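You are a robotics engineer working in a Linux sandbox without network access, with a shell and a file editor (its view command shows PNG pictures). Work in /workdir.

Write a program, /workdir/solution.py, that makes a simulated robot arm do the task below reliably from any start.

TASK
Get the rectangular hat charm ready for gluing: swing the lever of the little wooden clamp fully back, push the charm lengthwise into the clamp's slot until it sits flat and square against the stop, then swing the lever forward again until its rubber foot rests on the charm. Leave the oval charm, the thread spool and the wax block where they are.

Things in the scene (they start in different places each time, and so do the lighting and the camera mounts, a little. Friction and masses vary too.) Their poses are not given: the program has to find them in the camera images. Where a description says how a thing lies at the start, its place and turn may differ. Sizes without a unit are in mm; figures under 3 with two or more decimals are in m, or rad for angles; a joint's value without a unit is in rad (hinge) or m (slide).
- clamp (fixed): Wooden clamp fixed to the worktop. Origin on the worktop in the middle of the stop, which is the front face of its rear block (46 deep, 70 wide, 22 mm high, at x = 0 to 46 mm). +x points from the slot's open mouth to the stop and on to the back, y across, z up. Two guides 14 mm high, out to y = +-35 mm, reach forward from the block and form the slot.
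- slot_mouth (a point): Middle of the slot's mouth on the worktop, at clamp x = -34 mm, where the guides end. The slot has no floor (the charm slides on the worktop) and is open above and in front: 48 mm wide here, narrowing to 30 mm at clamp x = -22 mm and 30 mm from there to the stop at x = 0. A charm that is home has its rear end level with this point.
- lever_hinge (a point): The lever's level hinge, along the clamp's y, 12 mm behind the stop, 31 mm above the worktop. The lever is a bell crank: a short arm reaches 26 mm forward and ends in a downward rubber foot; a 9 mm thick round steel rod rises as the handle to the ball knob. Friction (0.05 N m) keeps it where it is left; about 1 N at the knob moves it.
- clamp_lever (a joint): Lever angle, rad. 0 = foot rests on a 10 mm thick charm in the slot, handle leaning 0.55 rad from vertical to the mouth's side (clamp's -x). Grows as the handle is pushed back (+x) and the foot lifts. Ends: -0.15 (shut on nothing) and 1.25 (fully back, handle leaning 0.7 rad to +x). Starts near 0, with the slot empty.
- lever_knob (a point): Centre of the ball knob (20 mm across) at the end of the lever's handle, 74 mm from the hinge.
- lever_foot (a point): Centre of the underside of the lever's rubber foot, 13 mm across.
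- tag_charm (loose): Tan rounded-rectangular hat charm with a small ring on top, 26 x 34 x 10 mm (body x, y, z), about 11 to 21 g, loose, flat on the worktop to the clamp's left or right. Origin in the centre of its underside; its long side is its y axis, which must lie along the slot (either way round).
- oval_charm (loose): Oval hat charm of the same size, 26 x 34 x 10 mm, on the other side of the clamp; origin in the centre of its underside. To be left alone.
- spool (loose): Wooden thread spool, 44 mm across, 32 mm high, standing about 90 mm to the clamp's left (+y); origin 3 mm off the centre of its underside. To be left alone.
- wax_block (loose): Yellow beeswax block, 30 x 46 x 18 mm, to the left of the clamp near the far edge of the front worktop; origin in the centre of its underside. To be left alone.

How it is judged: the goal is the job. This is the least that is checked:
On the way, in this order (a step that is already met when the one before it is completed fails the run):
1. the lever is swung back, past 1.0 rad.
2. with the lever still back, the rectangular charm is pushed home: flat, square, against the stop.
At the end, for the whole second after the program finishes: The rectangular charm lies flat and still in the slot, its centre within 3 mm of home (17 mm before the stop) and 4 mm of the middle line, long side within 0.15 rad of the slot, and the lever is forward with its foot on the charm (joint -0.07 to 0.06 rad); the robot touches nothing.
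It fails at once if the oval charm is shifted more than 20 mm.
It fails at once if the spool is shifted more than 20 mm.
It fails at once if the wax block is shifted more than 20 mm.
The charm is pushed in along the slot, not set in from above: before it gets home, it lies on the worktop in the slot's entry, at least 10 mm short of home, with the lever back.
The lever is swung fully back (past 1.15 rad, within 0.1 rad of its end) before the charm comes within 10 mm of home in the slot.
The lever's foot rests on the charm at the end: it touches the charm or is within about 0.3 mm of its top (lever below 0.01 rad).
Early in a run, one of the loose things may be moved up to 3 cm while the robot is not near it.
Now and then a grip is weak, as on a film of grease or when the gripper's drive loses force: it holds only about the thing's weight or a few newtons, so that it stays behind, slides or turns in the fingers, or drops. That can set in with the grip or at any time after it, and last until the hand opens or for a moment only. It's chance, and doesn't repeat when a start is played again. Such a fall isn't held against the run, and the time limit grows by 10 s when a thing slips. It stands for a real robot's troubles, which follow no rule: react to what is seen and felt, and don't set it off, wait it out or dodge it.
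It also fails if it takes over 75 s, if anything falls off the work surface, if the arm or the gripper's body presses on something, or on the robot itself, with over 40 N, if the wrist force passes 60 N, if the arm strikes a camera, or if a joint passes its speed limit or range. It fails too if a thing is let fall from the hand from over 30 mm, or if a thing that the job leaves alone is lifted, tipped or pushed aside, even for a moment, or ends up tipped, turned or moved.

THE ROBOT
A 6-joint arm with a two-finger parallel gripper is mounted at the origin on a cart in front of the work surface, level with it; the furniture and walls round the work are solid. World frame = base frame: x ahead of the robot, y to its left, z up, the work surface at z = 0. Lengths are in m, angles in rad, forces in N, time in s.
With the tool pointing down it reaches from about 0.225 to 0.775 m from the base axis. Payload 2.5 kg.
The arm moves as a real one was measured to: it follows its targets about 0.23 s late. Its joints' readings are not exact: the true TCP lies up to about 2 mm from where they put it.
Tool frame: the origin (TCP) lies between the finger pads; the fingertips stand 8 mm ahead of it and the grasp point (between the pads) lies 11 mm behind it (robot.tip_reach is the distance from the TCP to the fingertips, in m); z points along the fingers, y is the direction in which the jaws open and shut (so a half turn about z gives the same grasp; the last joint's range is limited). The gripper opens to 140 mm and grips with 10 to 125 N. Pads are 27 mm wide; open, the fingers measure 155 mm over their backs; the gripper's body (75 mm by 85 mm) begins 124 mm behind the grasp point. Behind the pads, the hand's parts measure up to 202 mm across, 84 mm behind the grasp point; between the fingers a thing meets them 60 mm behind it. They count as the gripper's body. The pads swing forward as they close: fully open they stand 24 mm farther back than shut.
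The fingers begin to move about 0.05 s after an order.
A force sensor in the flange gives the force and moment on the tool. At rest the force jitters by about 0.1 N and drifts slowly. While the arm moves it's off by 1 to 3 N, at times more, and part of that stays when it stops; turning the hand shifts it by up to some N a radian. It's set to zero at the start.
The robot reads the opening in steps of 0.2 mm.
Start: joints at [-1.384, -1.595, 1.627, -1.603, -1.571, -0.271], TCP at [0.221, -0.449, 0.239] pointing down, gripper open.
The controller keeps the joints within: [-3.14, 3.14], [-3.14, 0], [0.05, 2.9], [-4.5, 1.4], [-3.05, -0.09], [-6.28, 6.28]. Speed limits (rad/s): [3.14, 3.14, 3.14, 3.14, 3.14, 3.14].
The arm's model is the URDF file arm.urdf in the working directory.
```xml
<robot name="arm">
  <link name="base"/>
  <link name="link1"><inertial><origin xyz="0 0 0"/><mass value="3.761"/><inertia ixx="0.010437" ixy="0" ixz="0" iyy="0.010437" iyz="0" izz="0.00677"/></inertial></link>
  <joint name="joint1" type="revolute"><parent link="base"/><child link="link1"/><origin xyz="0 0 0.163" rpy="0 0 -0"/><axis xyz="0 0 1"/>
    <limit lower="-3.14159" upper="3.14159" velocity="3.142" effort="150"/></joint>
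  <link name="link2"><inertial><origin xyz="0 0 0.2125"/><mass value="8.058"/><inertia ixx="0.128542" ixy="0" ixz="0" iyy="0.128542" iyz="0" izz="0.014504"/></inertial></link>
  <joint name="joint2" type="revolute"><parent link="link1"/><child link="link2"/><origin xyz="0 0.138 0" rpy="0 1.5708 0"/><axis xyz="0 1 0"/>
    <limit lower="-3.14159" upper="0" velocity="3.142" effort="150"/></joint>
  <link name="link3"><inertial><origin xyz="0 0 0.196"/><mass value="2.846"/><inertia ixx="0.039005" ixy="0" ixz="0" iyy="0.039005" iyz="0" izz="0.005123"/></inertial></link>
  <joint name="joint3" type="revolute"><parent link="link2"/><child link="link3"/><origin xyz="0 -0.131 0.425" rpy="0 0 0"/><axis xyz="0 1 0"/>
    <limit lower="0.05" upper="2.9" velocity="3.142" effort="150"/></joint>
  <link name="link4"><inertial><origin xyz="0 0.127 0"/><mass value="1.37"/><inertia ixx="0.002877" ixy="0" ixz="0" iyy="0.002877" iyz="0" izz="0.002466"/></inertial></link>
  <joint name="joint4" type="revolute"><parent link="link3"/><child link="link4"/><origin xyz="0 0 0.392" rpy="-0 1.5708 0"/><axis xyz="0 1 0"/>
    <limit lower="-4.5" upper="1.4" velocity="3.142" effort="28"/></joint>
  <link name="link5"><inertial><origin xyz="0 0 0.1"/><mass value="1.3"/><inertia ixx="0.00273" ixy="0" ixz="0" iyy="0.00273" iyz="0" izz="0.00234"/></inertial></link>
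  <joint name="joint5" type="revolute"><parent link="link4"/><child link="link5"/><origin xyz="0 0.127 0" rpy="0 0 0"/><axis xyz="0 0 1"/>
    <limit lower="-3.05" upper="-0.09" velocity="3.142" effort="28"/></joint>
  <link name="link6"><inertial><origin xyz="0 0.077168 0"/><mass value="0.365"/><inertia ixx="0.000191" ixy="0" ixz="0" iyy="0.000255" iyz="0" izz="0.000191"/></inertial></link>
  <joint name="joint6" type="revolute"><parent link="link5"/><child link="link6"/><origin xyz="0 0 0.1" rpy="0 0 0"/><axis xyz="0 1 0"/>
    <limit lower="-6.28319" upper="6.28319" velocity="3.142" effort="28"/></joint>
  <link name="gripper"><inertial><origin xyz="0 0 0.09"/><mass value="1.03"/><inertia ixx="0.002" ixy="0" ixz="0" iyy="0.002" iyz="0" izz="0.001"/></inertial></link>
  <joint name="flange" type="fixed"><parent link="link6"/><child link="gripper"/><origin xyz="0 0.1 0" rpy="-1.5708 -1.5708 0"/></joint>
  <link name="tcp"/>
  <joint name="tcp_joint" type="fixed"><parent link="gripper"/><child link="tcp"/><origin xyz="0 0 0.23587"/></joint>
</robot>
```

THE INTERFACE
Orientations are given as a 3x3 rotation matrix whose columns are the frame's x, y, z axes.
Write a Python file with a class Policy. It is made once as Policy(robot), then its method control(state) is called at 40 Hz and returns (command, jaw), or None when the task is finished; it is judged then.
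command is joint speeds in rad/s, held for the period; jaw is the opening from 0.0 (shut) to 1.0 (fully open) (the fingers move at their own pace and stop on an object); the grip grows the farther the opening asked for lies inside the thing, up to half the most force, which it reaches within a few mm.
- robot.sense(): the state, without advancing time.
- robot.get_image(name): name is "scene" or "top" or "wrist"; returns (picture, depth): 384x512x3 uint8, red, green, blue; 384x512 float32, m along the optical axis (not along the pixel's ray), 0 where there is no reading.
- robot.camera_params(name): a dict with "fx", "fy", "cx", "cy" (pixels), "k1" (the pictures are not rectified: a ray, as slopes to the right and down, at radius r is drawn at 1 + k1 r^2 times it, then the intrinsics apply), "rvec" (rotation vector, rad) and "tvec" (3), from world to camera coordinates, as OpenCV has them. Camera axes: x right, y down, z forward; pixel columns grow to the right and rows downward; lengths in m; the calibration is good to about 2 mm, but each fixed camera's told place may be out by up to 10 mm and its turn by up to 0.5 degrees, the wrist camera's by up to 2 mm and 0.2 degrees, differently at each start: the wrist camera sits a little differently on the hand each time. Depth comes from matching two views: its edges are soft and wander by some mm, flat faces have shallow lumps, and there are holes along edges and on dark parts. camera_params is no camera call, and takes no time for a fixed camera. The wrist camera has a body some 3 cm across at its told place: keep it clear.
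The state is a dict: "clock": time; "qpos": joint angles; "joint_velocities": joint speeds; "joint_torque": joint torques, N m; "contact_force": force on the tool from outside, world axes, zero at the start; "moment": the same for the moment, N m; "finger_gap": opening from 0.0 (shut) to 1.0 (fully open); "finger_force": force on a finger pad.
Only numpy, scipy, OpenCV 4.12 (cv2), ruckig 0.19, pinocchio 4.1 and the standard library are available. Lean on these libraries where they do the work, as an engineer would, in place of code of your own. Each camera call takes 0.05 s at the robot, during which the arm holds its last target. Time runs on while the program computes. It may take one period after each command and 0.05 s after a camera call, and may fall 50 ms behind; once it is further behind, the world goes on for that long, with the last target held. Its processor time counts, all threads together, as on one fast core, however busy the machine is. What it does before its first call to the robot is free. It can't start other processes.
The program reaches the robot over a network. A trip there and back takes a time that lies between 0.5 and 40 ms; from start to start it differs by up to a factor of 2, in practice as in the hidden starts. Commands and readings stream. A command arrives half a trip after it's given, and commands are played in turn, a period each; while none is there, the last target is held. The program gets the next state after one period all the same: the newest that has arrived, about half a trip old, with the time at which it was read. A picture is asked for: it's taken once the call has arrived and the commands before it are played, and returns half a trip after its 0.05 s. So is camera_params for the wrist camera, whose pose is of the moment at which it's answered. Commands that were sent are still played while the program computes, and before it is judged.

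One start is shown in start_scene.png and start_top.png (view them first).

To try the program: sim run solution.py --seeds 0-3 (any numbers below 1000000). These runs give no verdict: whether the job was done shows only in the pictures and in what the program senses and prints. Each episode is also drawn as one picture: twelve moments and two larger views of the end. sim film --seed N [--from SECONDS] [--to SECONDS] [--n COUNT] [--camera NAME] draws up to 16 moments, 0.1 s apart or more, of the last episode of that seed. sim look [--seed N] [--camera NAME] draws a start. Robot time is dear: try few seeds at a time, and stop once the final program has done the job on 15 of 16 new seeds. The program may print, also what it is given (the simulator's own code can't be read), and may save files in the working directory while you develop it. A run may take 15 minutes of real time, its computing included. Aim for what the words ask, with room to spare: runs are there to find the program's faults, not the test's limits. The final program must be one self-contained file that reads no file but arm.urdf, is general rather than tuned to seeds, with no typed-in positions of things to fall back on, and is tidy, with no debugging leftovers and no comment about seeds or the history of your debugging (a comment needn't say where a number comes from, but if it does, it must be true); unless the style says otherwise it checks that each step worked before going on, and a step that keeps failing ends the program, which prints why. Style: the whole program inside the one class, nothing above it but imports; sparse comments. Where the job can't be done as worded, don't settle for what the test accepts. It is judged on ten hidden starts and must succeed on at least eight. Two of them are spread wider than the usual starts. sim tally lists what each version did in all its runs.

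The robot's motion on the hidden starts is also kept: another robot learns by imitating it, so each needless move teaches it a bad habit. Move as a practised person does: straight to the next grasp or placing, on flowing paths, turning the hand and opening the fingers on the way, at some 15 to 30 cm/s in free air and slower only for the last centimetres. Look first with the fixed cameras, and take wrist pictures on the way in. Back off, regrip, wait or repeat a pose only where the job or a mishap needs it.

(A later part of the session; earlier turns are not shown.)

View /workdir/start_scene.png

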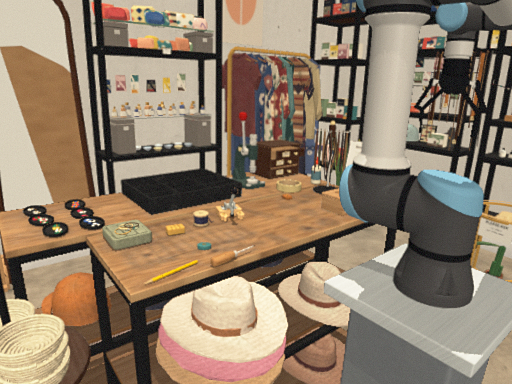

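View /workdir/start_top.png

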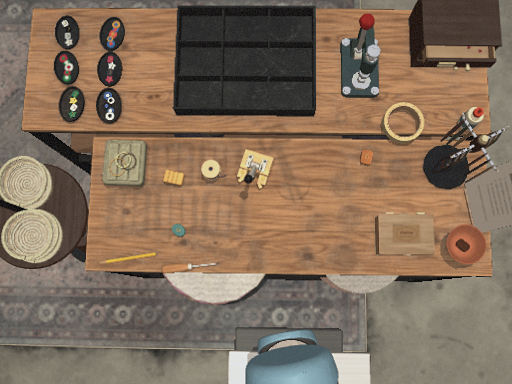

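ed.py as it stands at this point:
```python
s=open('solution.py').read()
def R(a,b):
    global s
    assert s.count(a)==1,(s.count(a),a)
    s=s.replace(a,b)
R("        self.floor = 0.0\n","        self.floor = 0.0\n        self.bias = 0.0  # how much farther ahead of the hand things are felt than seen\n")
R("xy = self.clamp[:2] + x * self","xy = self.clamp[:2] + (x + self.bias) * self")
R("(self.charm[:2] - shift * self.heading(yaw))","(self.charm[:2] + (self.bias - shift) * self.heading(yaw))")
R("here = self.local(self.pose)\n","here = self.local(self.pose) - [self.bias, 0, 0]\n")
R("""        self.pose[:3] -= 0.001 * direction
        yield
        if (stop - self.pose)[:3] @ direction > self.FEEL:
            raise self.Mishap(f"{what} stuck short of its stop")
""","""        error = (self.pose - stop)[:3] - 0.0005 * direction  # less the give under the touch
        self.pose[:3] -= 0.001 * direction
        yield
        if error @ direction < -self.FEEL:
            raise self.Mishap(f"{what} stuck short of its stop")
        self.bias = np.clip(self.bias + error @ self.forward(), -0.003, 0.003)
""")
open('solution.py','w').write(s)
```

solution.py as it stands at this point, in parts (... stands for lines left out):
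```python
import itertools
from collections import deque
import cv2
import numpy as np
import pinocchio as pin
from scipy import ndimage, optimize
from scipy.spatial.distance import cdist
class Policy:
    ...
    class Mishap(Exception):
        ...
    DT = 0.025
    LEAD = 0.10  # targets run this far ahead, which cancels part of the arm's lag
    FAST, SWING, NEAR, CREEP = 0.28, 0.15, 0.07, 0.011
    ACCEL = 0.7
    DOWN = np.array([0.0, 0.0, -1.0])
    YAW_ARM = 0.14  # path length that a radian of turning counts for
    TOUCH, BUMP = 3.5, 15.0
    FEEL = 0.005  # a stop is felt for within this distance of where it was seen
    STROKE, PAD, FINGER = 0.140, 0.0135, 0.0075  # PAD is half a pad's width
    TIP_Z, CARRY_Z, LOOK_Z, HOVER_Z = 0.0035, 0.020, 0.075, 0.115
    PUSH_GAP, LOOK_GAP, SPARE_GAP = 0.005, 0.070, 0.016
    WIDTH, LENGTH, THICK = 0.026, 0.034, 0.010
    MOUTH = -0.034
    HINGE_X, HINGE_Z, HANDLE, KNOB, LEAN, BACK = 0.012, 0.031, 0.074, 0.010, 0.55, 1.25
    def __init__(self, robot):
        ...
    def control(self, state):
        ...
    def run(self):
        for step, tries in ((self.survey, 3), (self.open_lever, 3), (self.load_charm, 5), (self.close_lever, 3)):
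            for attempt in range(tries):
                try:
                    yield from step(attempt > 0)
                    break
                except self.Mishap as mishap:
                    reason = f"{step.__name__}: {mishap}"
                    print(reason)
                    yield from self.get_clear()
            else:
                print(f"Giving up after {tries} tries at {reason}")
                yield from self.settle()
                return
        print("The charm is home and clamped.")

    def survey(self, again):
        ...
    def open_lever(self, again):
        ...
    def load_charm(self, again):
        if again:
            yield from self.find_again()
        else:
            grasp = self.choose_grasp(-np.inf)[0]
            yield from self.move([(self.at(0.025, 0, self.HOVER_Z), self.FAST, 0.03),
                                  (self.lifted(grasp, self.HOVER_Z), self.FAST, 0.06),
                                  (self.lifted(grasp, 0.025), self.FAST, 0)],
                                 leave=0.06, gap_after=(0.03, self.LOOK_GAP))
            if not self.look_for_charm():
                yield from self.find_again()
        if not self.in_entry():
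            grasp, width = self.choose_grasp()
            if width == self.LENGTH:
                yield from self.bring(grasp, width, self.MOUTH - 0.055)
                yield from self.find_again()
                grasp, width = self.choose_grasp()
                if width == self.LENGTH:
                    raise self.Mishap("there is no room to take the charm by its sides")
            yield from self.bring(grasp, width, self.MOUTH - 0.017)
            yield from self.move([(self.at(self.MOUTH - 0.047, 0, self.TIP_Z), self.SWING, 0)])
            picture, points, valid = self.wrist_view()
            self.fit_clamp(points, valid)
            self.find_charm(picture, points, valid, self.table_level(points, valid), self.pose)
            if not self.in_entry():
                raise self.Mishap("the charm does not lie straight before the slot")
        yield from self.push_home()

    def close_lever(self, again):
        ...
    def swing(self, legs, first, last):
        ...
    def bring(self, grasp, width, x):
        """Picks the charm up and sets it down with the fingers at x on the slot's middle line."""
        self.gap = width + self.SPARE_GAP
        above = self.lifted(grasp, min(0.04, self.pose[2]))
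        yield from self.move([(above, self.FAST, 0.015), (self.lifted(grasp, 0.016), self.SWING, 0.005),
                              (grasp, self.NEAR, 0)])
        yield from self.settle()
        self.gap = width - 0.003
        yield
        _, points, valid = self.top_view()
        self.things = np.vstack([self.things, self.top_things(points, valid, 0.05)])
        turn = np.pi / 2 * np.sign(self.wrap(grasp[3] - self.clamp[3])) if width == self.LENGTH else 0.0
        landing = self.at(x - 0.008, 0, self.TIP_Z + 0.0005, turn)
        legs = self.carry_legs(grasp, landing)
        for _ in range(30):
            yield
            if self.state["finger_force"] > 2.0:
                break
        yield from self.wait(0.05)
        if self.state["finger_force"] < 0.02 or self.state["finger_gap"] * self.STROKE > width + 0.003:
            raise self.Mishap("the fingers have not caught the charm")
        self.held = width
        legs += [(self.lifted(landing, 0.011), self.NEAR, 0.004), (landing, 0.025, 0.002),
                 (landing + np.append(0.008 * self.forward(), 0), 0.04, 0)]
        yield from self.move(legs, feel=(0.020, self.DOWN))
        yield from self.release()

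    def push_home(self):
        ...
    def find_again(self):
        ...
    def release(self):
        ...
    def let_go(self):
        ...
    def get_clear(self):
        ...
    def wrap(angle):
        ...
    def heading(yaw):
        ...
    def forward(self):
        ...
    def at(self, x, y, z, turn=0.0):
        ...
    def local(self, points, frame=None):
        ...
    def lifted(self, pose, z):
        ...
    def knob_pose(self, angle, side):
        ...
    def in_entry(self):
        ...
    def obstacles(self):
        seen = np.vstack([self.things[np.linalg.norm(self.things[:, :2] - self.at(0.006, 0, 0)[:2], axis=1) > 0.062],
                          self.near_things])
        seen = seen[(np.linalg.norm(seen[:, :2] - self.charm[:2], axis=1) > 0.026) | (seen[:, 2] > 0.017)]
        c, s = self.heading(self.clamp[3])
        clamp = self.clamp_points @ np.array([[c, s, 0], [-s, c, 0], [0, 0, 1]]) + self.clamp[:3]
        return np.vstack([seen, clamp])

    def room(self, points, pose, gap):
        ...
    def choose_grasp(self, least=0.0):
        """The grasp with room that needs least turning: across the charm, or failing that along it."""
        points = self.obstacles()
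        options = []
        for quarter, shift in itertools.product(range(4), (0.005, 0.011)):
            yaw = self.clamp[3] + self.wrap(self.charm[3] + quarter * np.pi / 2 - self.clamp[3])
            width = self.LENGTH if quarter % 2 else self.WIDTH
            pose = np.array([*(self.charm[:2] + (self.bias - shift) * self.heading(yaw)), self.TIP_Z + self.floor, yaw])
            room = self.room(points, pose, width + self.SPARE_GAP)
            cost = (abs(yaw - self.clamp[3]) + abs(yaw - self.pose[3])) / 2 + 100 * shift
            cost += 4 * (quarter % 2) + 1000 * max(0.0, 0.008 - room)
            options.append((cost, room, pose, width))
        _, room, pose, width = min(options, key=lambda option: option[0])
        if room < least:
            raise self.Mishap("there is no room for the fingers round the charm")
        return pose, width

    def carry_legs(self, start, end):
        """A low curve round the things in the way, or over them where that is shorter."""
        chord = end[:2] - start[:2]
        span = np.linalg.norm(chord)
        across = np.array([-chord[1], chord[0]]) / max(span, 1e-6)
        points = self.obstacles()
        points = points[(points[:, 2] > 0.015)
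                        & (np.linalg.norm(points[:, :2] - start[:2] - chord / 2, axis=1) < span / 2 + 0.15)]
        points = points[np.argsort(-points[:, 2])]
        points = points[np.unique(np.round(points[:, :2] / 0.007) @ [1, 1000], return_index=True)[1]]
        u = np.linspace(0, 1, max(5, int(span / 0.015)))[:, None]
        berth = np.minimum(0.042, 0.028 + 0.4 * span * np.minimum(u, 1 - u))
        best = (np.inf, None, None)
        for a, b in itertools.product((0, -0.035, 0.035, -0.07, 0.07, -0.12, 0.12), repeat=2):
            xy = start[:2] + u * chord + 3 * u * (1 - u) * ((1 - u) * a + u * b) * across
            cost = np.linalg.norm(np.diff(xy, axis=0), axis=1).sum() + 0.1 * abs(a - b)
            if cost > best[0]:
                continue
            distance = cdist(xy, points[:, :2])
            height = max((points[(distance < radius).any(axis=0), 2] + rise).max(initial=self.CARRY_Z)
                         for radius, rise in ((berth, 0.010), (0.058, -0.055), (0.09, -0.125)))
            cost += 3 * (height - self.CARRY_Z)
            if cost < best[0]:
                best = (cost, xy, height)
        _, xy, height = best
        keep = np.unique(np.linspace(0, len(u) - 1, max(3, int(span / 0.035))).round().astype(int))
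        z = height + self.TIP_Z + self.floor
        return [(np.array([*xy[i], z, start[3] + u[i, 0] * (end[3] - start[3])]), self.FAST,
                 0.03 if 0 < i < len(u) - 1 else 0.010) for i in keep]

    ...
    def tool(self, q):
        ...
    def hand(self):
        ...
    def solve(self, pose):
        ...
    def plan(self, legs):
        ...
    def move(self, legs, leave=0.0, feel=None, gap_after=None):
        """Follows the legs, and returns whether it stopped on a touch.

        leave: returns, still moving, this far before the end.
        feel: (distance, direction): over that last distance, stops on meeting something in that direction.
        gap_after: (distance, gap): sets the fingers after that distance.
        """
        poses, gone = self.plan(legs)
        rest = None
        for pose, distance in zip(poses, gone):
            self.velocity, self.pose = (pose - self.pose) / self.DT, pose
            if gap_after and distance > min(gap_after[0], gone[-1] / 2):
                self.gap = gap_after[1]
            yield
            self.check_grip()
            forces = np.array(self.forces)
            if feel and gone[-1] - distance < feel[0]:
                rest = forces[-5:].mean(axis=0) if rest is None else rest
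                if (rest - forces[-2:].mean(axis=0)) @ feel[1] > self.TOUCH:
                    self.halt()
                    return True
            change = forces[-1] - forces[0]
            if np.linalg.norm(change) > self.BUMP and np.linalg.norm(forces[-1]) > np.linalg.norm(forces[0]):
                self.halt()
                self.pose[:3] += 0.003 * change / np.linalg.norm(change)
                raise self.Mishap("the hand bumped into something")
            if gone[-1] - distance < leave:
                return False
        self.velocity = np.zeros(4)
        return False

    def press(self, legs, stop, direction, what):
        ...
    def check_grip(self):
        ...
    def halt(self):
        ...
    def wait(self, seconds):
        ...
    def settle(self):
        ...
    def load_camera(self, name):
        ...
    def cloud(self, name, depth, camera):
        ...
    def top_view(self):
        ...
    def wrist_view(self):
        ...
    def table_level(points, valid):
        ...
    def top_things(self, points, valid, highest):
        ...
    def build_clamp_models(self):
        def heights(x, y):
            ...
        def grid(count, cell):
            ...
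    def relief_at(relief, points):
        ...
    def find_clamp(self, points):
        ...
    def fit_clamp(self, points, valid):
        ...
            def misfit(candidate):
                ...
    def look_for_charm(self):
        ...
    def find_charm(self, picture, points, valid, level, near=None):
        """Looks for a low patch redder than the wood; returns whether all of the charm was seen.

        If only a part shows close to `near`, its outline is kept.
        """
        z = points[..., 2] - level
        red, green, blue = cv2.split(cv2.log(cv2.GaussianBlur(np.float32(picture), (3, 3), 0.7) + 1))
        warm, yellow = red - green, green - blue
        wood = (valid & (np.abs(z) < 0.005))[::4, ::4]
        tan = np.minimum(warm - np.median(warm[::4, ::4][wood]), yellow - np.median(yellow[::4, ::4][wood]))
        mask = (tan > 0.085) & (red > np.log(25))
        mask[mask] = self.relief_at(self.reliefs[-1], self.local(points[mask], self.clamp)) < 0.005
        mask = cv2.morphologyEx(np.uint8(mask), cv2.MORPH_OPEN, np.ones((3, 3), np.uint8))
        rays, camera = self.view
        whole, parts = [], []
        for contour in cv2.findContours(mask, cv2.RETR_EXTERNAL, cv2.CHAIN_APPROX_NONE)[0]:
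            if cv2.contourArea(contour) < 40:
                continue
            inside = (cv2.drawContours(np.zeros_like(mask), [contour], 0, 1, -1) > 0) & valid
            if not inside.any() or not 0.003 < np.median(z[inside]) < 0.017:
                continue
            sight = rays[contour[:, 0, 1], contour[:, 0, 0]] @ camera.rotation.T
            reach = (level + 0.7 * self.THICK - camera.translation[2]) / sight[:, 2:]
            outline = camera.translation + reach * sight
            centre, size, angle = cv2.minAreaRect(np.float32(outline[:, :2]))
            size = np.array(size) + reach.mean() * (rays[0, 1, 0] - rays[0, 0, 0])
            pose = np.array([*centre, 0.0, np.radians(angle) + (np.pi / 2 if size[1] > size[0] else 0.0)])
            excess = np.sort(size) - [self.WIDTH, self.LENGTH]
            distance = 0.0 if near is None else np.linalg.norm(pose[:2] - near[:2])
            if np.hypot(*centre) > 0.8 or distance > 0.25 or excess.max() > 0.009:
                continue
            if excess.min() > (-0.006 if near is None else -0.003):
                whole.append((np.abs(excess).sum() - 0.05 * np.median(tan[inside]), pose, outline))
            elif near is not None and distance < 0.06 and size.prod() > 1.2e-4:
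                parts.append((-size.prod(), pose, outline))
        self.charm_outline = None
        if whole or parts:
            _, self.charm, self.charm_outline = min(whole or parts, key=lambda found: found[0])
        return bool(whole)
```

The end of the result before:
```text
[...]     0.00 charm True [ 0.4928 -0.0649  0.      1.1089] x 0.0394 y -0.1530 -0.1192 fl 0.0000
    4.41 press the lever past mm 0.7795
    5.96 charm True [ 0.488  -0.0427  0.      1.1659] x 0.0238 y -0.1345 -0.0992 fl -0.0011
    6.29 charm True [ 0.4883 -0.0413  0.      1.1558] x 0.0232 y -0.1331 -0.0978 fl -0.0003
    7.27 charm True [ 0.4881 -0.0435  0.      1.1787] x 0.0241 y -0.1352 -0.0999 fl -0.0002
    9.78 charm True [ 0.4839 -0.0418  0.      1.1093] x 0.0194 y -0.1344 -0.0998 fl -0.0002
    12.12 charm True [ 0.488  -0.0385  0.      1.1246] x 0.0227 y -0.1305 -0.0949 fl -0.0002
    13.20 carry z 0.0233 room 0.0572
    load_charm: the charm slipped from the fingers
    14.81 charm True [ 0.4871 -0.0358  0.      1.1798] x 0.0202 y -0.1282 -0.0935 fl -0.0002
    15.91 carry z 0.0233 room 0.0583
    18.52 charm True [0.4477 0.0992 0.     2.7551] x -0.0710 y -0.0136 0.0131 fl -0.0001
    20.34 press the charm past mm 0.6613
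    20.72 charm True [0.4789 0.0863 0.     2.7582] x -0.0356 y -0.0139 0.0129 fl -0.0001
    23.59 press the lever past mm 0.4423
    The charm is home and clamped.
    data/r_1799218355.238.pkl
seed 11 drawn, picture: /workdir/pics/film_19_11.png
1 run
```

```bash
cd /workdir; python3 pl.py data/r_1799218100.443.pkl 10.3 11.2; echo; python3 pl.py data/r_1799218258.551.pkl 12.1 12.9;echo; python3 pl.py data/r_1799218258.551.pkl 14.3 15.2; echo;python3 pl.py data/r_1799218355.238.pkl 13.2 14.2;  python3 pl.py data/r_1799218025.551.pkl
```

View /workdir/b.png

```text
10.317 [-65.3  20.6  11. ] [ 5.1 -0.7 -0.4] 0.0 42.0 42.0
10.342 [-65.3  20.6   9.2] [ 4.8 -0.9 -0.3] 0.0 42.0 42.0
10.367 [-65.4  20.6   7.6] [ 5.  -0.7 -0.6] 0.0 42.0 42.0
10.392 [-65.4  20.7   6.3] [ 4.7  0.1 -0.6] 0.0 42.0 42.0
10.417 [-65.5  20.7   5.3] [ 4.8 -0.2 -0.7] 0.0 42.0 42.0
10.442 [-65.4  20.7   4.7] [ 4.5 -0.6  0. ] 0.0 42.0 23.0
10.467 [-65.5  20.7   4.3] [ 4.6 -0.5 -0.4] 0.0 42.0 23.0
10.542 [-65.5  20.7   3.6] [ 4.7 -0.3  0.3] 0.0 32.1 23.0
10.567 [-65.4  20.7   3.5] [ 3.9 -1.2  1. ] 0.77 26.0 23.0
10.592 [-65.4  20.6   3.6] [-1.9  2.8 16.9] 26.53 24.3 23.0
10.617 [-65.4  20.6   3.6] [-0.8  1.9 13.9] 28.56 24.1 23.0
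10.642 [-65.4  20.6   3.6] [-0.8  1.7 13.8] 28.77 24.1 23.0
10.667 [-65.4  20.6   3.6] [-1.   2.4 14.1] 28.8 24.1 23.0
10.692 [-65.4  20.6   3.6] [-1.4  2.5 13.8] 28.81 24.1 23.0
10.717 [-65.4  20.6   3.6] [ 0.   1.5 11.4] 28.61 24.1 23.0
10.742 [-65.5  20.7   3.7] [ 3.  -0.3  3.4] 28.19 24.1 23.0
10.767 [-65.5  20.7   3.8] [ 4.8 -1.  -0.5] 28.1 24.1 23.0
10.792 [-65.7  20.8   4. ] [ 4.8 -0.8  0.2] 28.12 24.1 23.0
10.817 [-65.8  20.8   4.2] [ 4.4 -0.6 -0.2] 28.12 24.1 23.0
10.842 [-65.9  20.9   4.5] [ 4.5 -0.7  0.3] 28.12 24.1 23.0
10.867 [-66.   20.9   4.8] [ 4.5 -1.  -0.3] 28.12 24.1 23.0
10.892 [-66.1  21.    5.2] [ 4.6 -0.8 -0.8] 28.12 24.1 23.0
10.917 [-66.2  21.1   5.7] [ 4.5 -0.6 -0.6] 28.12 24.1 23.0
10.942 [-66.4  21.1   6.5] [ 4.1 -0.6 -0.9] 28.12 24.1 23.0
10.967 [-66.5  21.2   7.6] [ 4.  -0.6 -1.1] 28.12 24.1 23.0
10.992 [-66.5  21.2   9. ] [ 4.8 -0.5 -1. ] 28.12 24.1 23.0
11.017 [-66.6  21.2  10.8] [ 5.   0.  -1.1] 28.12 24.1 23.0
11.042 [-66.6  21.2  13. ] [ 4.2 -0.2 -1.6] 28.12 24.1 23.0
11.067 [-66.6  21.2  15.6] [ 4.5 -0.9 -2.2] 28.12 24.1 70.0
11.092 [-66.6  21.2  18.6] [ 4.2 -0.4 -1.5] 28.12 24.1 70.0
11.117 [-66.5  21.2  22. ] [ 4.8 -0.8 -1.5] 28.12 24.1 70.0
11.142 [-66.4  21.1  25.8] [ 4.5 -0.5 -1.7] 0.0 28.2 70.0
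11.167 [-66.4  21.1  30. ] [ 4.9 -0.4 -1. ] 0.0 34.0 70.0
11.192 [-66.2  21.   34.6] [ 4.3 -0.6 -0.3] 0.0 40.1 70.0

12.125 [-95.5   6.1   5.6] [ 0.6 -1.1 -0.5] 0.0 42.0 42.0
12.15 [-95.5   6.2   4.8] [ 0.9 -0.9 -0.4] 0.0 42.0 23.0
12.175 [-95.5   6.1   4.2] [ 0.2 -1.  -0. ] 0.0 42.0 23.0
12.25 [-95.6   6.1   3.3] [ 0.3 -1.2  0.2] 0.0 32.1 23.0
12.275 [-95.5   6.1   3.2] [ 1.  -1.8  0. ] 0.49 26.0 23.0
12.3 [-95.5   6.2   3.2] [-6.5 -3.6 15.7] 26.65 24.3 23.0
12.325 [-95.5   6.2   3.3] [-5.5 -2.7 13.5] 28.72 24.1 23.0
12.35 [-95.5   6.2   3.3] [-5.1 -3.  13.2] 28.96 24.1 23.0
12.375 [-95.5   6.2   3.3] [-5.6 -3.2 13.7] 28.99 24.1 23.0
12.4 [-95.5   6.2   3.3] [-5.5 -3.3 13.7] 29.0 24.1 23.0
12.425 [-95.5   6.2   3.3] [-4.7 -2.9 11.2] 28.79 24.1 23.0
12.45 [-95.6   6.2   3.3] [-1.6 -2.1  4.4] 28.41 24.1 23.0
12.475 [-95.6   6.1   3.4] [ 0.5 -1.1 -0.3] 28.28 24.1 23.0
12.5 [-95.7   6.1   3.6] [ 0.6 -1.2  0.1] 28.31 24.1 23.0
12.525 [-95.9   6.    3.9] [ 0.4 -1.3  0.1] 28.31 24.1 23.0
12.55 [-96.    5.9   4.1] [ 0.6 -1.3 -0.2] 28.31 24.1 23.0
12.575 [-96.1   5.9   4.5] [ 0.4 -1.2 -0.2] 28.31 24.1 23.0
12.6 [-96.2   5.8   4.8] [ 0.6 -0.8 -0.3] 28.31 24.1 23.0
12.625 [-96.3   5.8   5.4] [ 0.7 -1.3 -0.8] 28.31 24.1 23.0
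12.65 [-96.4   5.8   6.2] [ 0.7 -1.1 -1.4] 28.31 24.1 23.0
12.675 [-96.5   5.7   7.3] [ 0.9 -1.  -1. ] 28.31 24.1 23.0
12.7 [-96.6   5.7   8.7] [ 0.8 -1.3 -1. ] 28.31 24.1 23.0
12.725 [-96.6   5.7  10.5] [ 0.7 -1.2 -1.2] 28.31 24.1 23.0
12.75 [-96.6   5.6  12.7] [ 0.8 -1.2 -0.7] 28.31 24.1 23.0
12.775 [-96.6   5.7  15.3] [ 0.8 -0.9 -1.6] 28.31 24.1 70.0
12.8 [-96.6   5.7  18.3] [ 0.8 -0.7 -1.3] 28.31 24.1 70.0
12.825 [-96.6   5.7  21.7] [ 0.6 -0.8 -1. ] 28.31 24.1 70.0
12.85 [-96.5   5.7  25.5] [ 1.1 -1.6 -1. ] 0.0 28.2 70.0
12.875 [-96.4   5.7  29.7] [ 0.8 -1.4 -1.2] 0.0 34.0 70.0

14.308 [-97.9   3.6   4.5] [-0.  -0.6  0.1] 0.0 42.0 23.0
14.333 [-97.9   3.6   4. ] [ 0.  -0.9  0.3] 0.0 42.0 23.0
14.408 [-97.9   3.6   3.3] [-0.3 -0.9 -0.1] 0.0 32.1 23.0
14.433 [-97.9   3.6   3.2] [ 0.2 -1.4  0.3] 0.48 26.0 23.0
14.458 [-97.8   3.6   3.3] [-6.3 -3.  14.5] 26.5 24.3 23.0
14.483 [-97.8   3.6   3.4] [-5.1 -2.5 11.4] 28.56 24.1 23.0
14.508 [-97.8   3.6   3.4] [-5.1 -2.3 11.6] 28.79 24.1 23.0
14.533 [-97.8   3.6   3.4] [-5.  -2.7 11.9] 28.82 24.1 23.0
14.558 [-97.8   3.6   3.4] [-5.1 -2.4 12. ] 28.83 24.1 23.0
14.583 [-97.8   3.6   3.4] [-3.7 -2.6  9.3] 28.62 24.1 23.0
14.608 [-97.9   3.6   3.5] [-0.2 -1.5 -0.2] 28.11 24.1 23.0
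14.633 [-97.9   3.6   3.7] [ 0.2 -1.  -1.1] 28.18 24.1 23.0
14.658 [-98.    3.6   4.2] [ 0.1 -0.9 -0.9] 28.23 24.1 23.0
14.683 [-98.    3.6   5.1] [ 0.3 -0.7 -0.9] 28.23 24.1 23.0
14.708 [-98.1   3.5   6.4] [ 0.4 -1.1 -1.6] 28.23 24.1 23.0
14.733 [-98.1   3.5   8.1] [ 0.6 -1.2 -0.9] 11.65 25.3 23.0
14.758 [-98.    3.6  10. ] [ 0.4 -1.2 -1. ] 5.13 25.8 23.0
14.783 [-97.7   3.6  12.2] [-0.3 -0.9 -1.2] 2.31 25.8 23.0
14.808 [-97.3   3.6  14.3] [-0.4 -0.8 -0.9] 1.04 26.0 23.0
14.833 [-96.6   3.6  16.2] [ 0.  -0.9  0.1] 0.74 26.0 23.0
14.858 [-95.8   3.6  17.8] [ 0.3 -0.9 -0.1] 0.32 26.0 23.0
14.883 [-94.6   3.5  19.3] [ 0.  -1.2  0.3] 0.0 25.5 23.0
14.908 [-93.2   3.4  20.4] [-0.2 -1.  -0.1] 0.0 23.8 23.0
14.933 [-91.4   3.3  21.2] [-1.1 -1.1 -0.1] 0.0 23.1 31.1
14.958 [-89.2   3.2  21.9] [-0.5 -0.8  0.3] 0.0 23.1 31.1
14.983 [-86.7   3.   22.3] [-0.2 -1.  -0.2] 0.0 23.1 31.1
15.008 [-84.1   2.8  22.6] [ 2.4 -1.3 -0.1] 0.0 27.0 31.1
15.033 [-82.3   2.7  22.8] [ 2.2 -1.  -0.2] 0.0 30.4 31.1
15.058 [-81.2   2.6  22.9] [ 1.2 -0.9  0.2] 0.0 30.9 31.1
15.083 [-80.4   2.5  23. ] [ 1.  -1.4  0.1] 0.0 31.1 31.1
15.108 [-79.9   2.4  23. ] [ 1.1 -1.  -0.1] 0.0 31.1 31.1
15.133 [-79.6   2.4  23.1] [ 1.  -0.8 -0.6] 0.0 31.1 31.1
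15.158 [-79.5   2.3  23.4] [ 0.6 -0.8 -1. ] 0.0 31.1 31.1
15.183 [-79.3   2.3  24.1] [ 0.3 -1.1 -0.8] 0.0 31.1 31.1

13.283 [  36.  -108.1    3.6] [-1.3  0.1  0.3] 0.0 30.1 23.0
13.308 [  36.  -108.1    3.5] [-4.2  0.1 15.7] 15.94 24.8 23.0
13.333 [  36.1 -108.1    3.6] [-6.2 -0.2 11.5] 27.69 24.1 23.0
13.358 [  36.1 -108.1    3.6] [-5.8 -0.2 10.1] 28.62 24.1 23.0
13.383 [  36.1 -108.1    3.6] [-5.6 -0.6 10. ] 28.71 24.1 23.0
13.408 [  36.1 -108.1    3.6] [-5.5 -0.3 10.1] 28.72 24.1 23.0
13.433 [  36.1 -108.1    3.7] [-4.9 -0.4  8. ] 28.57 24.1 23.0
13.458 [  36.  -108.1    3.7] [-1.9  0.1  0.3] 28.14 24.1 23.0
13.483 [  36.  -108.1    4. ] [-0.9 -0.2 -1.1] 28.18 24.1 23.0
13.508 [  35.9 -108.     4.5] [-1.8 -0.2 -0.8] 28.22 24.1 23.0
13.533 [  35.9 -108.1    5.3] [-1.3 -0.1 -0.9] 28.22 24.1 23.0
13.558 [  35.8 -108.1    6.6] [-1.2 -0.3 -0.8] 28.22 24.1 23.0
13.583 [  35.8 -108.1    8.3] [-1.3 -0.3 -0.9] 11.65 25.3 23.0
13.608 [  35.8 -108.    10.3] [-1.7 -0.1 -0.7] 5.13 25.8 23.0
13.633 [  35.9 -108.    12.4] [-1.  -0.5 -0. ] 2.32 25.8 23.0
13.658 [  35.8 -107.9   14.5] [-0.4 -0.4  0.3] 1.04 26.0 23.0
13.683 [  35.7 -107.7   16.4] [-1.2 -0.1  0.1] 0.66 26.0 23.0
13.708 [  35.4 -107.5   18.1] [-0.8 -0.3  0.3] 0.22 26.0 23.0
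13.733 [  34.9 -107.2   19.5] [-0.6 -0.   0.7] 0.0 25.5 23.0
13.758 [  34.2 -106.8   20.6] [-0.8 -0.   1. ] 0.0 23.8 23.0
13.783 [  33.4 -106.3   21.5] [-1.   0.4  0.6] 0.0 23.1 31.1
13.808 [  32.3 -105.7   22.1] [-1.3 -0.3  0.6] 0.0 23.1 31.1
13.833 [  31.  -105.    22.4] [-1.2 -0.5  0.3] 0.0 23.1 31.1
13.858 [  29.7 -104.2   22.7] [-1.5  0.8  0.1] 0.0 27.0 31.1
13.883 [  28.7 -103.7   22.9] [-1.   1.1 -0.1] 0.0 30.4 31.1
13.908 [  28.  -103.3   23. ] [-0.7  0.4  0.2] 0.0 30.9 31.1
13.933 [  27.6 -103.1   23.1] [-1.6  0.5  0.5] 0.0 31.1 31.1
13.958 [  27.3 -102.9   23.2] [-0.8  0.5 -0.3] 0.0 31.1 31.1
13.983 [  27.1 -102.8   23.4] [-0.7 -0.  -0.3] 0.0 31.1 31.1
14.008 [  27.  -102.8   23.7] [-0.8  0.3 -0.2] 0.0 31.1 31.1
14.033 [  26.9 -102.8   24.3] [-1.3  0.3 -0.5] 0.0 31.1 31.1
14.058 [  26.8 -102.7   25.3] [-1.4  0.1 -0.5] 0.0 31.1 31.1
14.083 [  26.7 -102.7   26.6] [-1.2  0.1 -0.9] 0.0 31.1 31.1
14.108 [  26.7 -102.7   28.3] [-1.6  0.2 -0.9] 0.0 31.1 31.1
14.133 [  26.7 -102.7   30.4] [-0.8  0.3 -1.2] 0.0 31.1 31.1
14.158 [  26.7 -102.7   32.9] [-1.4 -0.3 -1.3] 0.0 31.1 70.0
14.183 [  26.7 -102.7   35.8] [-0.9 -0.1 -1. ] 0.0 31.1 70.0
```

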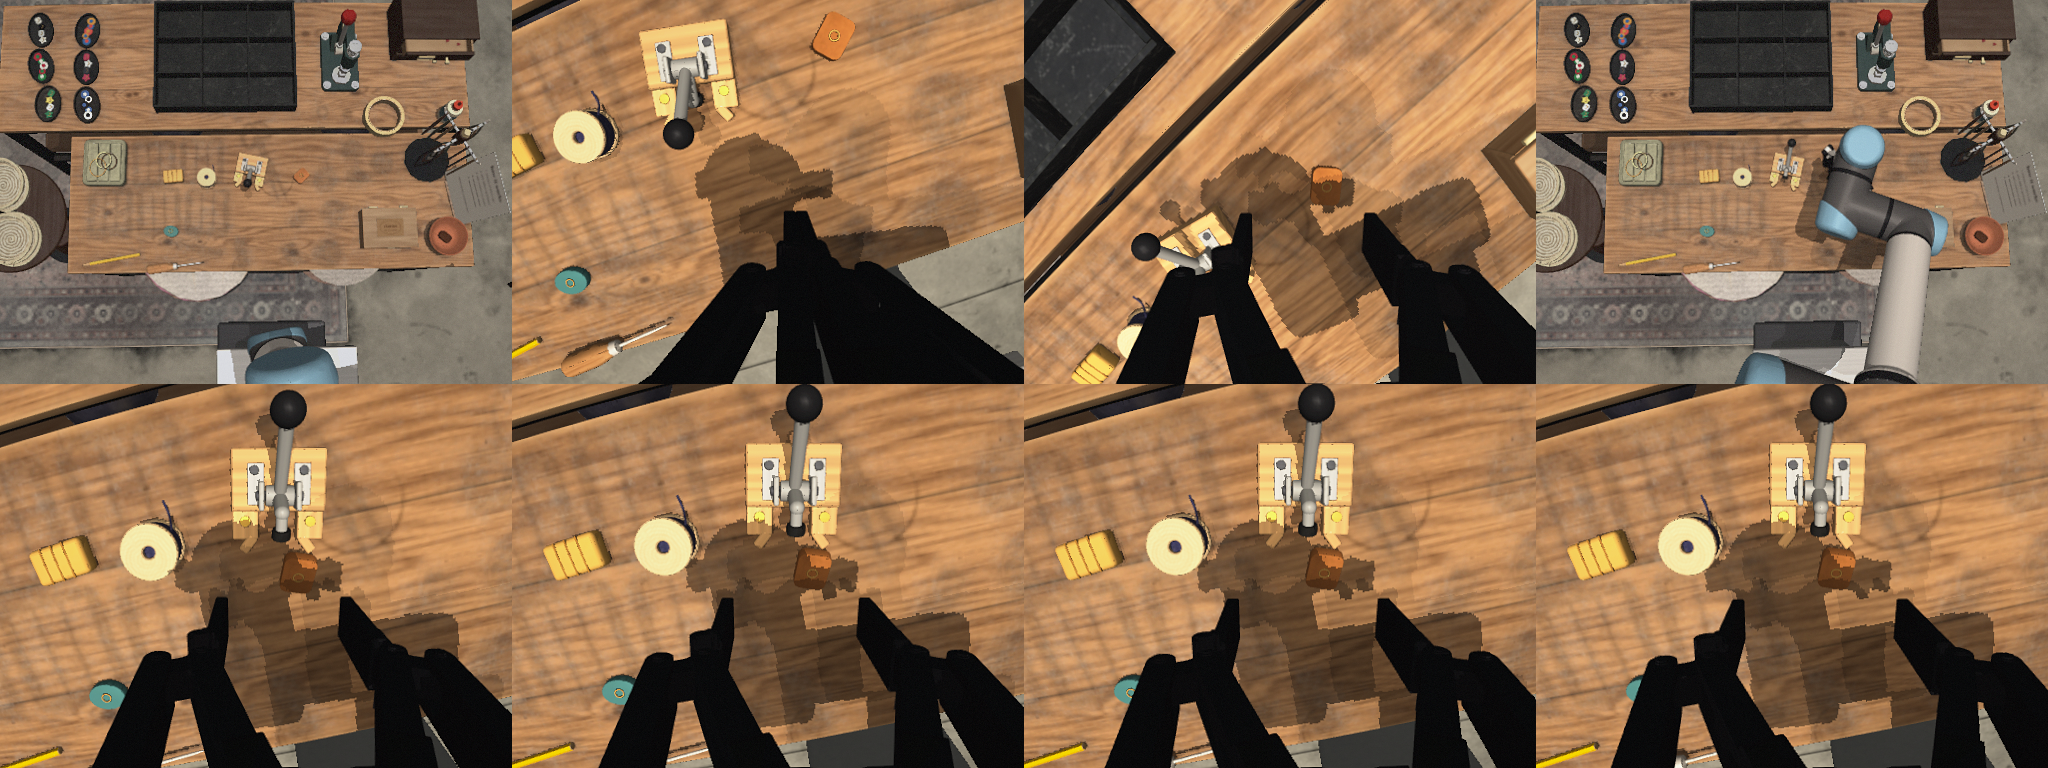

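```bash
cd /workdir; cat > rp.py <<'E'
import pickle,glob,numpy as np,sys,pinocchio as pin,cv2
from solution import Policy
class R:
    tip_reach=.008
    def __init__(s,d):s.d=d
    def sense(s):return s.d['st']
    def get_image(s,n):return s.d[n][0]
    def camera_params(s,n):return s.d[n][1]
def make():return Policy(R(pickle.load(open(sorted(glob.glob('data/p*.pkl'))[0],'rb'))))
if __name__=='__main__':
  log,pics,cl,ev=pickle.load(open('data/r_1799218025.551.pkl','rb'));print(ev[:3])
  p=make();p.clamp=cl;p.charm=np.array([.533,-.045,0,2.3])
  A=p.top_things(*pics[0][2][1:],np.inf);B=p.top_things(*pics[3][2][1:],.05)
  p.wrist_view=lambda:pics[-1][2];p.view=(p.rays['wrist'],pin.SE3(pics[-1][3]));p.pose=log[-1][1];p.charm=np.array([.492,.071,0,2.7])
  p.look_for_charm()
  for n,X in (('A',A),('B',B),('N',p.near_things)):
    L=p.local(X);k=(L[:,0]<-.036)&(L[:,0]>-.12)&(abs(L[:,1])<.08)&(np.linalg.norm(X[:,:2]-p.charm[:2],axis=1)>.026)
    print(n,(L[k]*1000).round().astype(int).tolist())
E
python3 rp.py
```

```text
['0.00 top clamp [ 0.538   0.075   0.     -0.2618]', '0.00 charm True [ 0.5331 -0.0449  0.      2.3334] x 0.0083 y -0.1335 -0.1005 fl 0.0000', '2.38 fit [ 0.5473  0.0779  0.     -0.2289] floor -0.0003 cpu 0.0576']
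A [[-37, 79, 27], [-42, 78, 29], [-40, 73, 24], [-47, 77, 29], [-45, 72, 24], [-52, 80, 30], [-51, 76, 27], [-49, 71, 23], [-57, 79, 30], [-55, 75, 26], [-52, 71, 13], [-60, 78, 22], [-58, 74, 15]]
B [[-38, 77, 21], [-45, 80, 30], [-42, 76, 19], [-48, 79, 19]]
N [[-36, 76, 32], [-38, 78, 33]]
```

```bash
cd /workdir; cat >> rp.py <<'E'
  p.things=np.vstack([A,B]);O=p.obstacles();print(p.charm,p.local(p.charm))
  for q in range(4):
   for sh in (.005,.011):
    yaw=p.charm[3]+q*np.pi/2;pose=np.r_[p.charm[:2]-sh*p.heading(yaw),.0035,yaw];g=.05 if q%2 else .042
    r=np.array([p.room(o[None],pose,g) for o in O]);print(q,sh,r.min().round(4),p.local(O[r.argmin()]).round(3))
E
python3 rp.py | tail -9
```

```text
[0.49215704 0.07133475 0.         2.71978242] [-0.05226066 -0.01889447  0.        ]
0 0.005 -0.0135 [-0.046 -0.012  0.019]
0 0.011 -0.0135 [-0.043 -0.028  0.022]
1 0.005 -0.0134 [-0.048 -0.015  0.019]
1 0.011 -0.013 [-0.041 -0.009  0.021]
2 0.005 -0.011 [-0.054 -0.013  0.017]
2 0.011 -0.005 [-0.054 -0.013  0.017]
3 0.005 -0.0134 [-0.043 -0.026  0.021]
3 0.011 -0.0101 [-0.051 -0.027  0.017]
```

```bash
cd /workdir; cat > ed.py <<'E'
s=open('solution.py').read()
def R(a,b):
    global s
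    assert s.count(a)==1,(s.count(a),a)
    s=s.replace(a,b)
R("(self.load_charm, 5)","(self.load_charm, 6)")
R("""        seen = seen[(np.linalg.norm(seen[:, :2] - self.charm[:2], axis=1) > 0.026) | (seen[:, 2] > 0.017)]
""","""        x, y, z = np.abs(self.local(seen, self.charm * [1, 1, 0, 1])).T
        own = (np.hypot(x, y) < 0.026) & (z < 0.017) | (x < 0.021) & (y < 0.017) & (z < 0.04)
""")
R("np.vstack([seen, clamp])","np.vstack([seen[~own], clamp])")
R("(0.005, 0.011)","(0.005, 0.010, 0.015)")
R("points[:, 2] > 0.015)","points[:, 2] > 0.013)")
R('"""Picks the charm up and sets it down with the fingers at x on the slot\'s middle line."""','"""Picks the charm up and sets it down, lying along the slot, with its centre at clamp x."""')
R("self.bring(grasp, width, self.MOUTH - 0.055)","self.bring(grasp, width, self.MOUTH - 0.05)")
R("self.bring(grasp, width, self.MOUTH - 0.017)","self.bring(grasp, width, self.MOUTH - 0.012)")
R("""        landing = self.at(x - 0.008, 0, self.TIP_Z + 0.0005, turn)
""","""        ahead = self.local(self.charm, grasp)[0] + self.bias
        landing = self.at(x - 0.008 - ahead * np.cos(turn), -ahead * np.sin(turn), self.TIP_Z + 0.0005, turn)
""")
R("""        self.held = width
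""","""        self.held = width
        self.forces.clear()  # closing presses the charm on the worktop, which is no bump
""")
R("""                self.pose[:3] += 0.003 * change / np.linalg.norm(change)
""","""                self.pose[:3] += 0.003 * change / np.linalg.norm(change)
                self.forces.clear()
""")
R("""            if not inside.any() or not 0.003 < np.median(z[inside]) < 0.017:
""","""            if not inside.any() or not lowest < np.median(z[inside]) < 0.022:
""")
R("""        rays, camera = self.view
""","""        rays, camera = self.view
        lowest, least = (-0.001, -0.006) if near is None else (0.004, -0.003)  # the top camera is coarser
""")
R("if excess.min() > (-0.006 if near is None else -0.003):","if excess.min() > least:")
open('solution.py','w').write(s)
E
python3 ed.py
cat > inj.sh <<'E'
(cat solution.py dev_tail.py; echo "MODE='$1'"; cat inj.py) > dev_$1.py; echo "== $1"; sim run dev_$1.py --seeds $2 | grep -v -e ' fit ' -e 'top clamp'
E
sh inj.sh mid 7; sh inj.sh late 8-9
```

```text
== mid
seed 7: ran (17.87 s)
  peaks (forces smoothed over 0.04 s; joint_speed as a share of its limit): {'wrist_N': 10.27, 'joint_speed': 0.26}
  printed:
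    0.00 charm True [ 0.5331 -0.0449  0.      2.3334] x 0.0083 y -0.1335 -0.1005 fl 0.0000
    4.28 press the lever past mm -0.5889
    5.41 charm True [ 0.5297 -0.0509  0.      2.302 ] x -0.0079 y -0.1475 -0.1116 fl -0.0001
    6.21 carry z 0.0274 room 0.0439
    7.36 INJECT [-0.0489 -0.0417  0.0275]
    load_charm: the charm slipped from the fingers
    8.26 charm True [0.4918 0.0704 0.     2.7873] x -0.0708 y -0.0343 -0.0051 fl -0.0000
    9.22 carry z 0.0275 room 0.0133
    11.24 charm True [0.5019 0.0889 0.     2.9215] x -0.0637 y -0.0120 0.0142 fl 0.0002
    12.67 press the charm past mm 0.9572
    13.04 charm True [0.5282 0.0824 0.     2.9252] x -0.0352 y -0.0125 0.0137 fl 0.0002
    15.92 press the lever past mm 0.4242
    The charm is home and clamped.
    data/r_1799218516.135.pkl
seed 7 drawn, picture: /workdir/pics/film_20_7.png
1 run
== late
seed 8: ran (18.95 s)
  peaks (forces smoothed over 0.04 s; joint_speed as a share of its limit): {'wrist_N': 14.66, 'joint_speed': 0.57}
  printed:
    0.00 charm True [0.4652 0.2431 0.     1.8688] x 0.0953 y 0.2083 0.2415 fl 0.0000
    4.01 press the lever past mm 0.2299
    5.81 charm True [0.482  0.2502 0.     1.913 ] x 0.0681 y 0.2192 0.2551 fl -0.0002
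    6.61 carry z 0.0233 room 0.0258
    8.53 INJECT [-0.0709  0.0451  0.0235]
    load_charm: the charm slipped from the fingers
    9.53 charm True [0.3924 0.0076 0.     0.1516] x -0.0783 y 0.0064 0.0344 fl -0.0002
    10.47 carry z 0.0233 room 0.0195
    12.39 charm True [ 0.4091 -0.0088  0.      0.2311] x -0.0647 y -0.0125 0.0141 fl 0.0001
    13.77 press the charm past mm 0.3947
    14.14 charm True [ 0.4364 -0.0026  0.      0.2278] x -0.0352 y -0.0120 0.0137 fl 0.0001
    17.00 press the lever past mm 0.2725
    The charm is home and clamped.
    data/r_1799218582.985.pkl
seed 9: ran (18.28 s)
  peaks (forces smoothed over 0.04 s; joint_speed as a share of its limit): {'wrist_N': 11.29, 'joint_speed': 0.33}
  printed:
    0.00 charm True [0.5391 0.1968 0.     2.8453] x 0.1324 y 0.2342 0.2675 fl 0.0000
    3.66 press the lever past mm -1.0967
    5.36 charm True [0.5502 0.2    0.     2.8613] x 0.1034 y 0.2577 0.2915 fl -0.0003
    6.17 carry z 0.0479 room 0.0255
    8.04 INJECT [-0.0438  0.0467  0.048 ]
    load_charm: the charm slipped from the fingers
    8.87 charm True [ 0.4325 -0.0884  0.      0.2127] x -0.0702 y 0.0038 0.0305 fl 0.0003
    9.78 carry z 0.0238 room 0.013
    11.65 charm True [ 0.4465 -0.103   0.      0.2498] x -0.0594 y -0.0136 0.0134 fl 0.0005
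    13.07 press the charm past mm 1.0574
    13.45 charm True [ 0.4691 -0.0992  0.      0.219 ] x -0.0344 y -0.0138 0.0118 fl 0.0005
    16.33 press the lever past mm 0.4367
    The charm is home and clamped.
    data/r_1799218592.496.pkl
seed 8 drawn, picture: /workdir/pics/film_22_8.png
seed 9 drawn, picture: /workdir/pics/film_22_9.png
2 run
```

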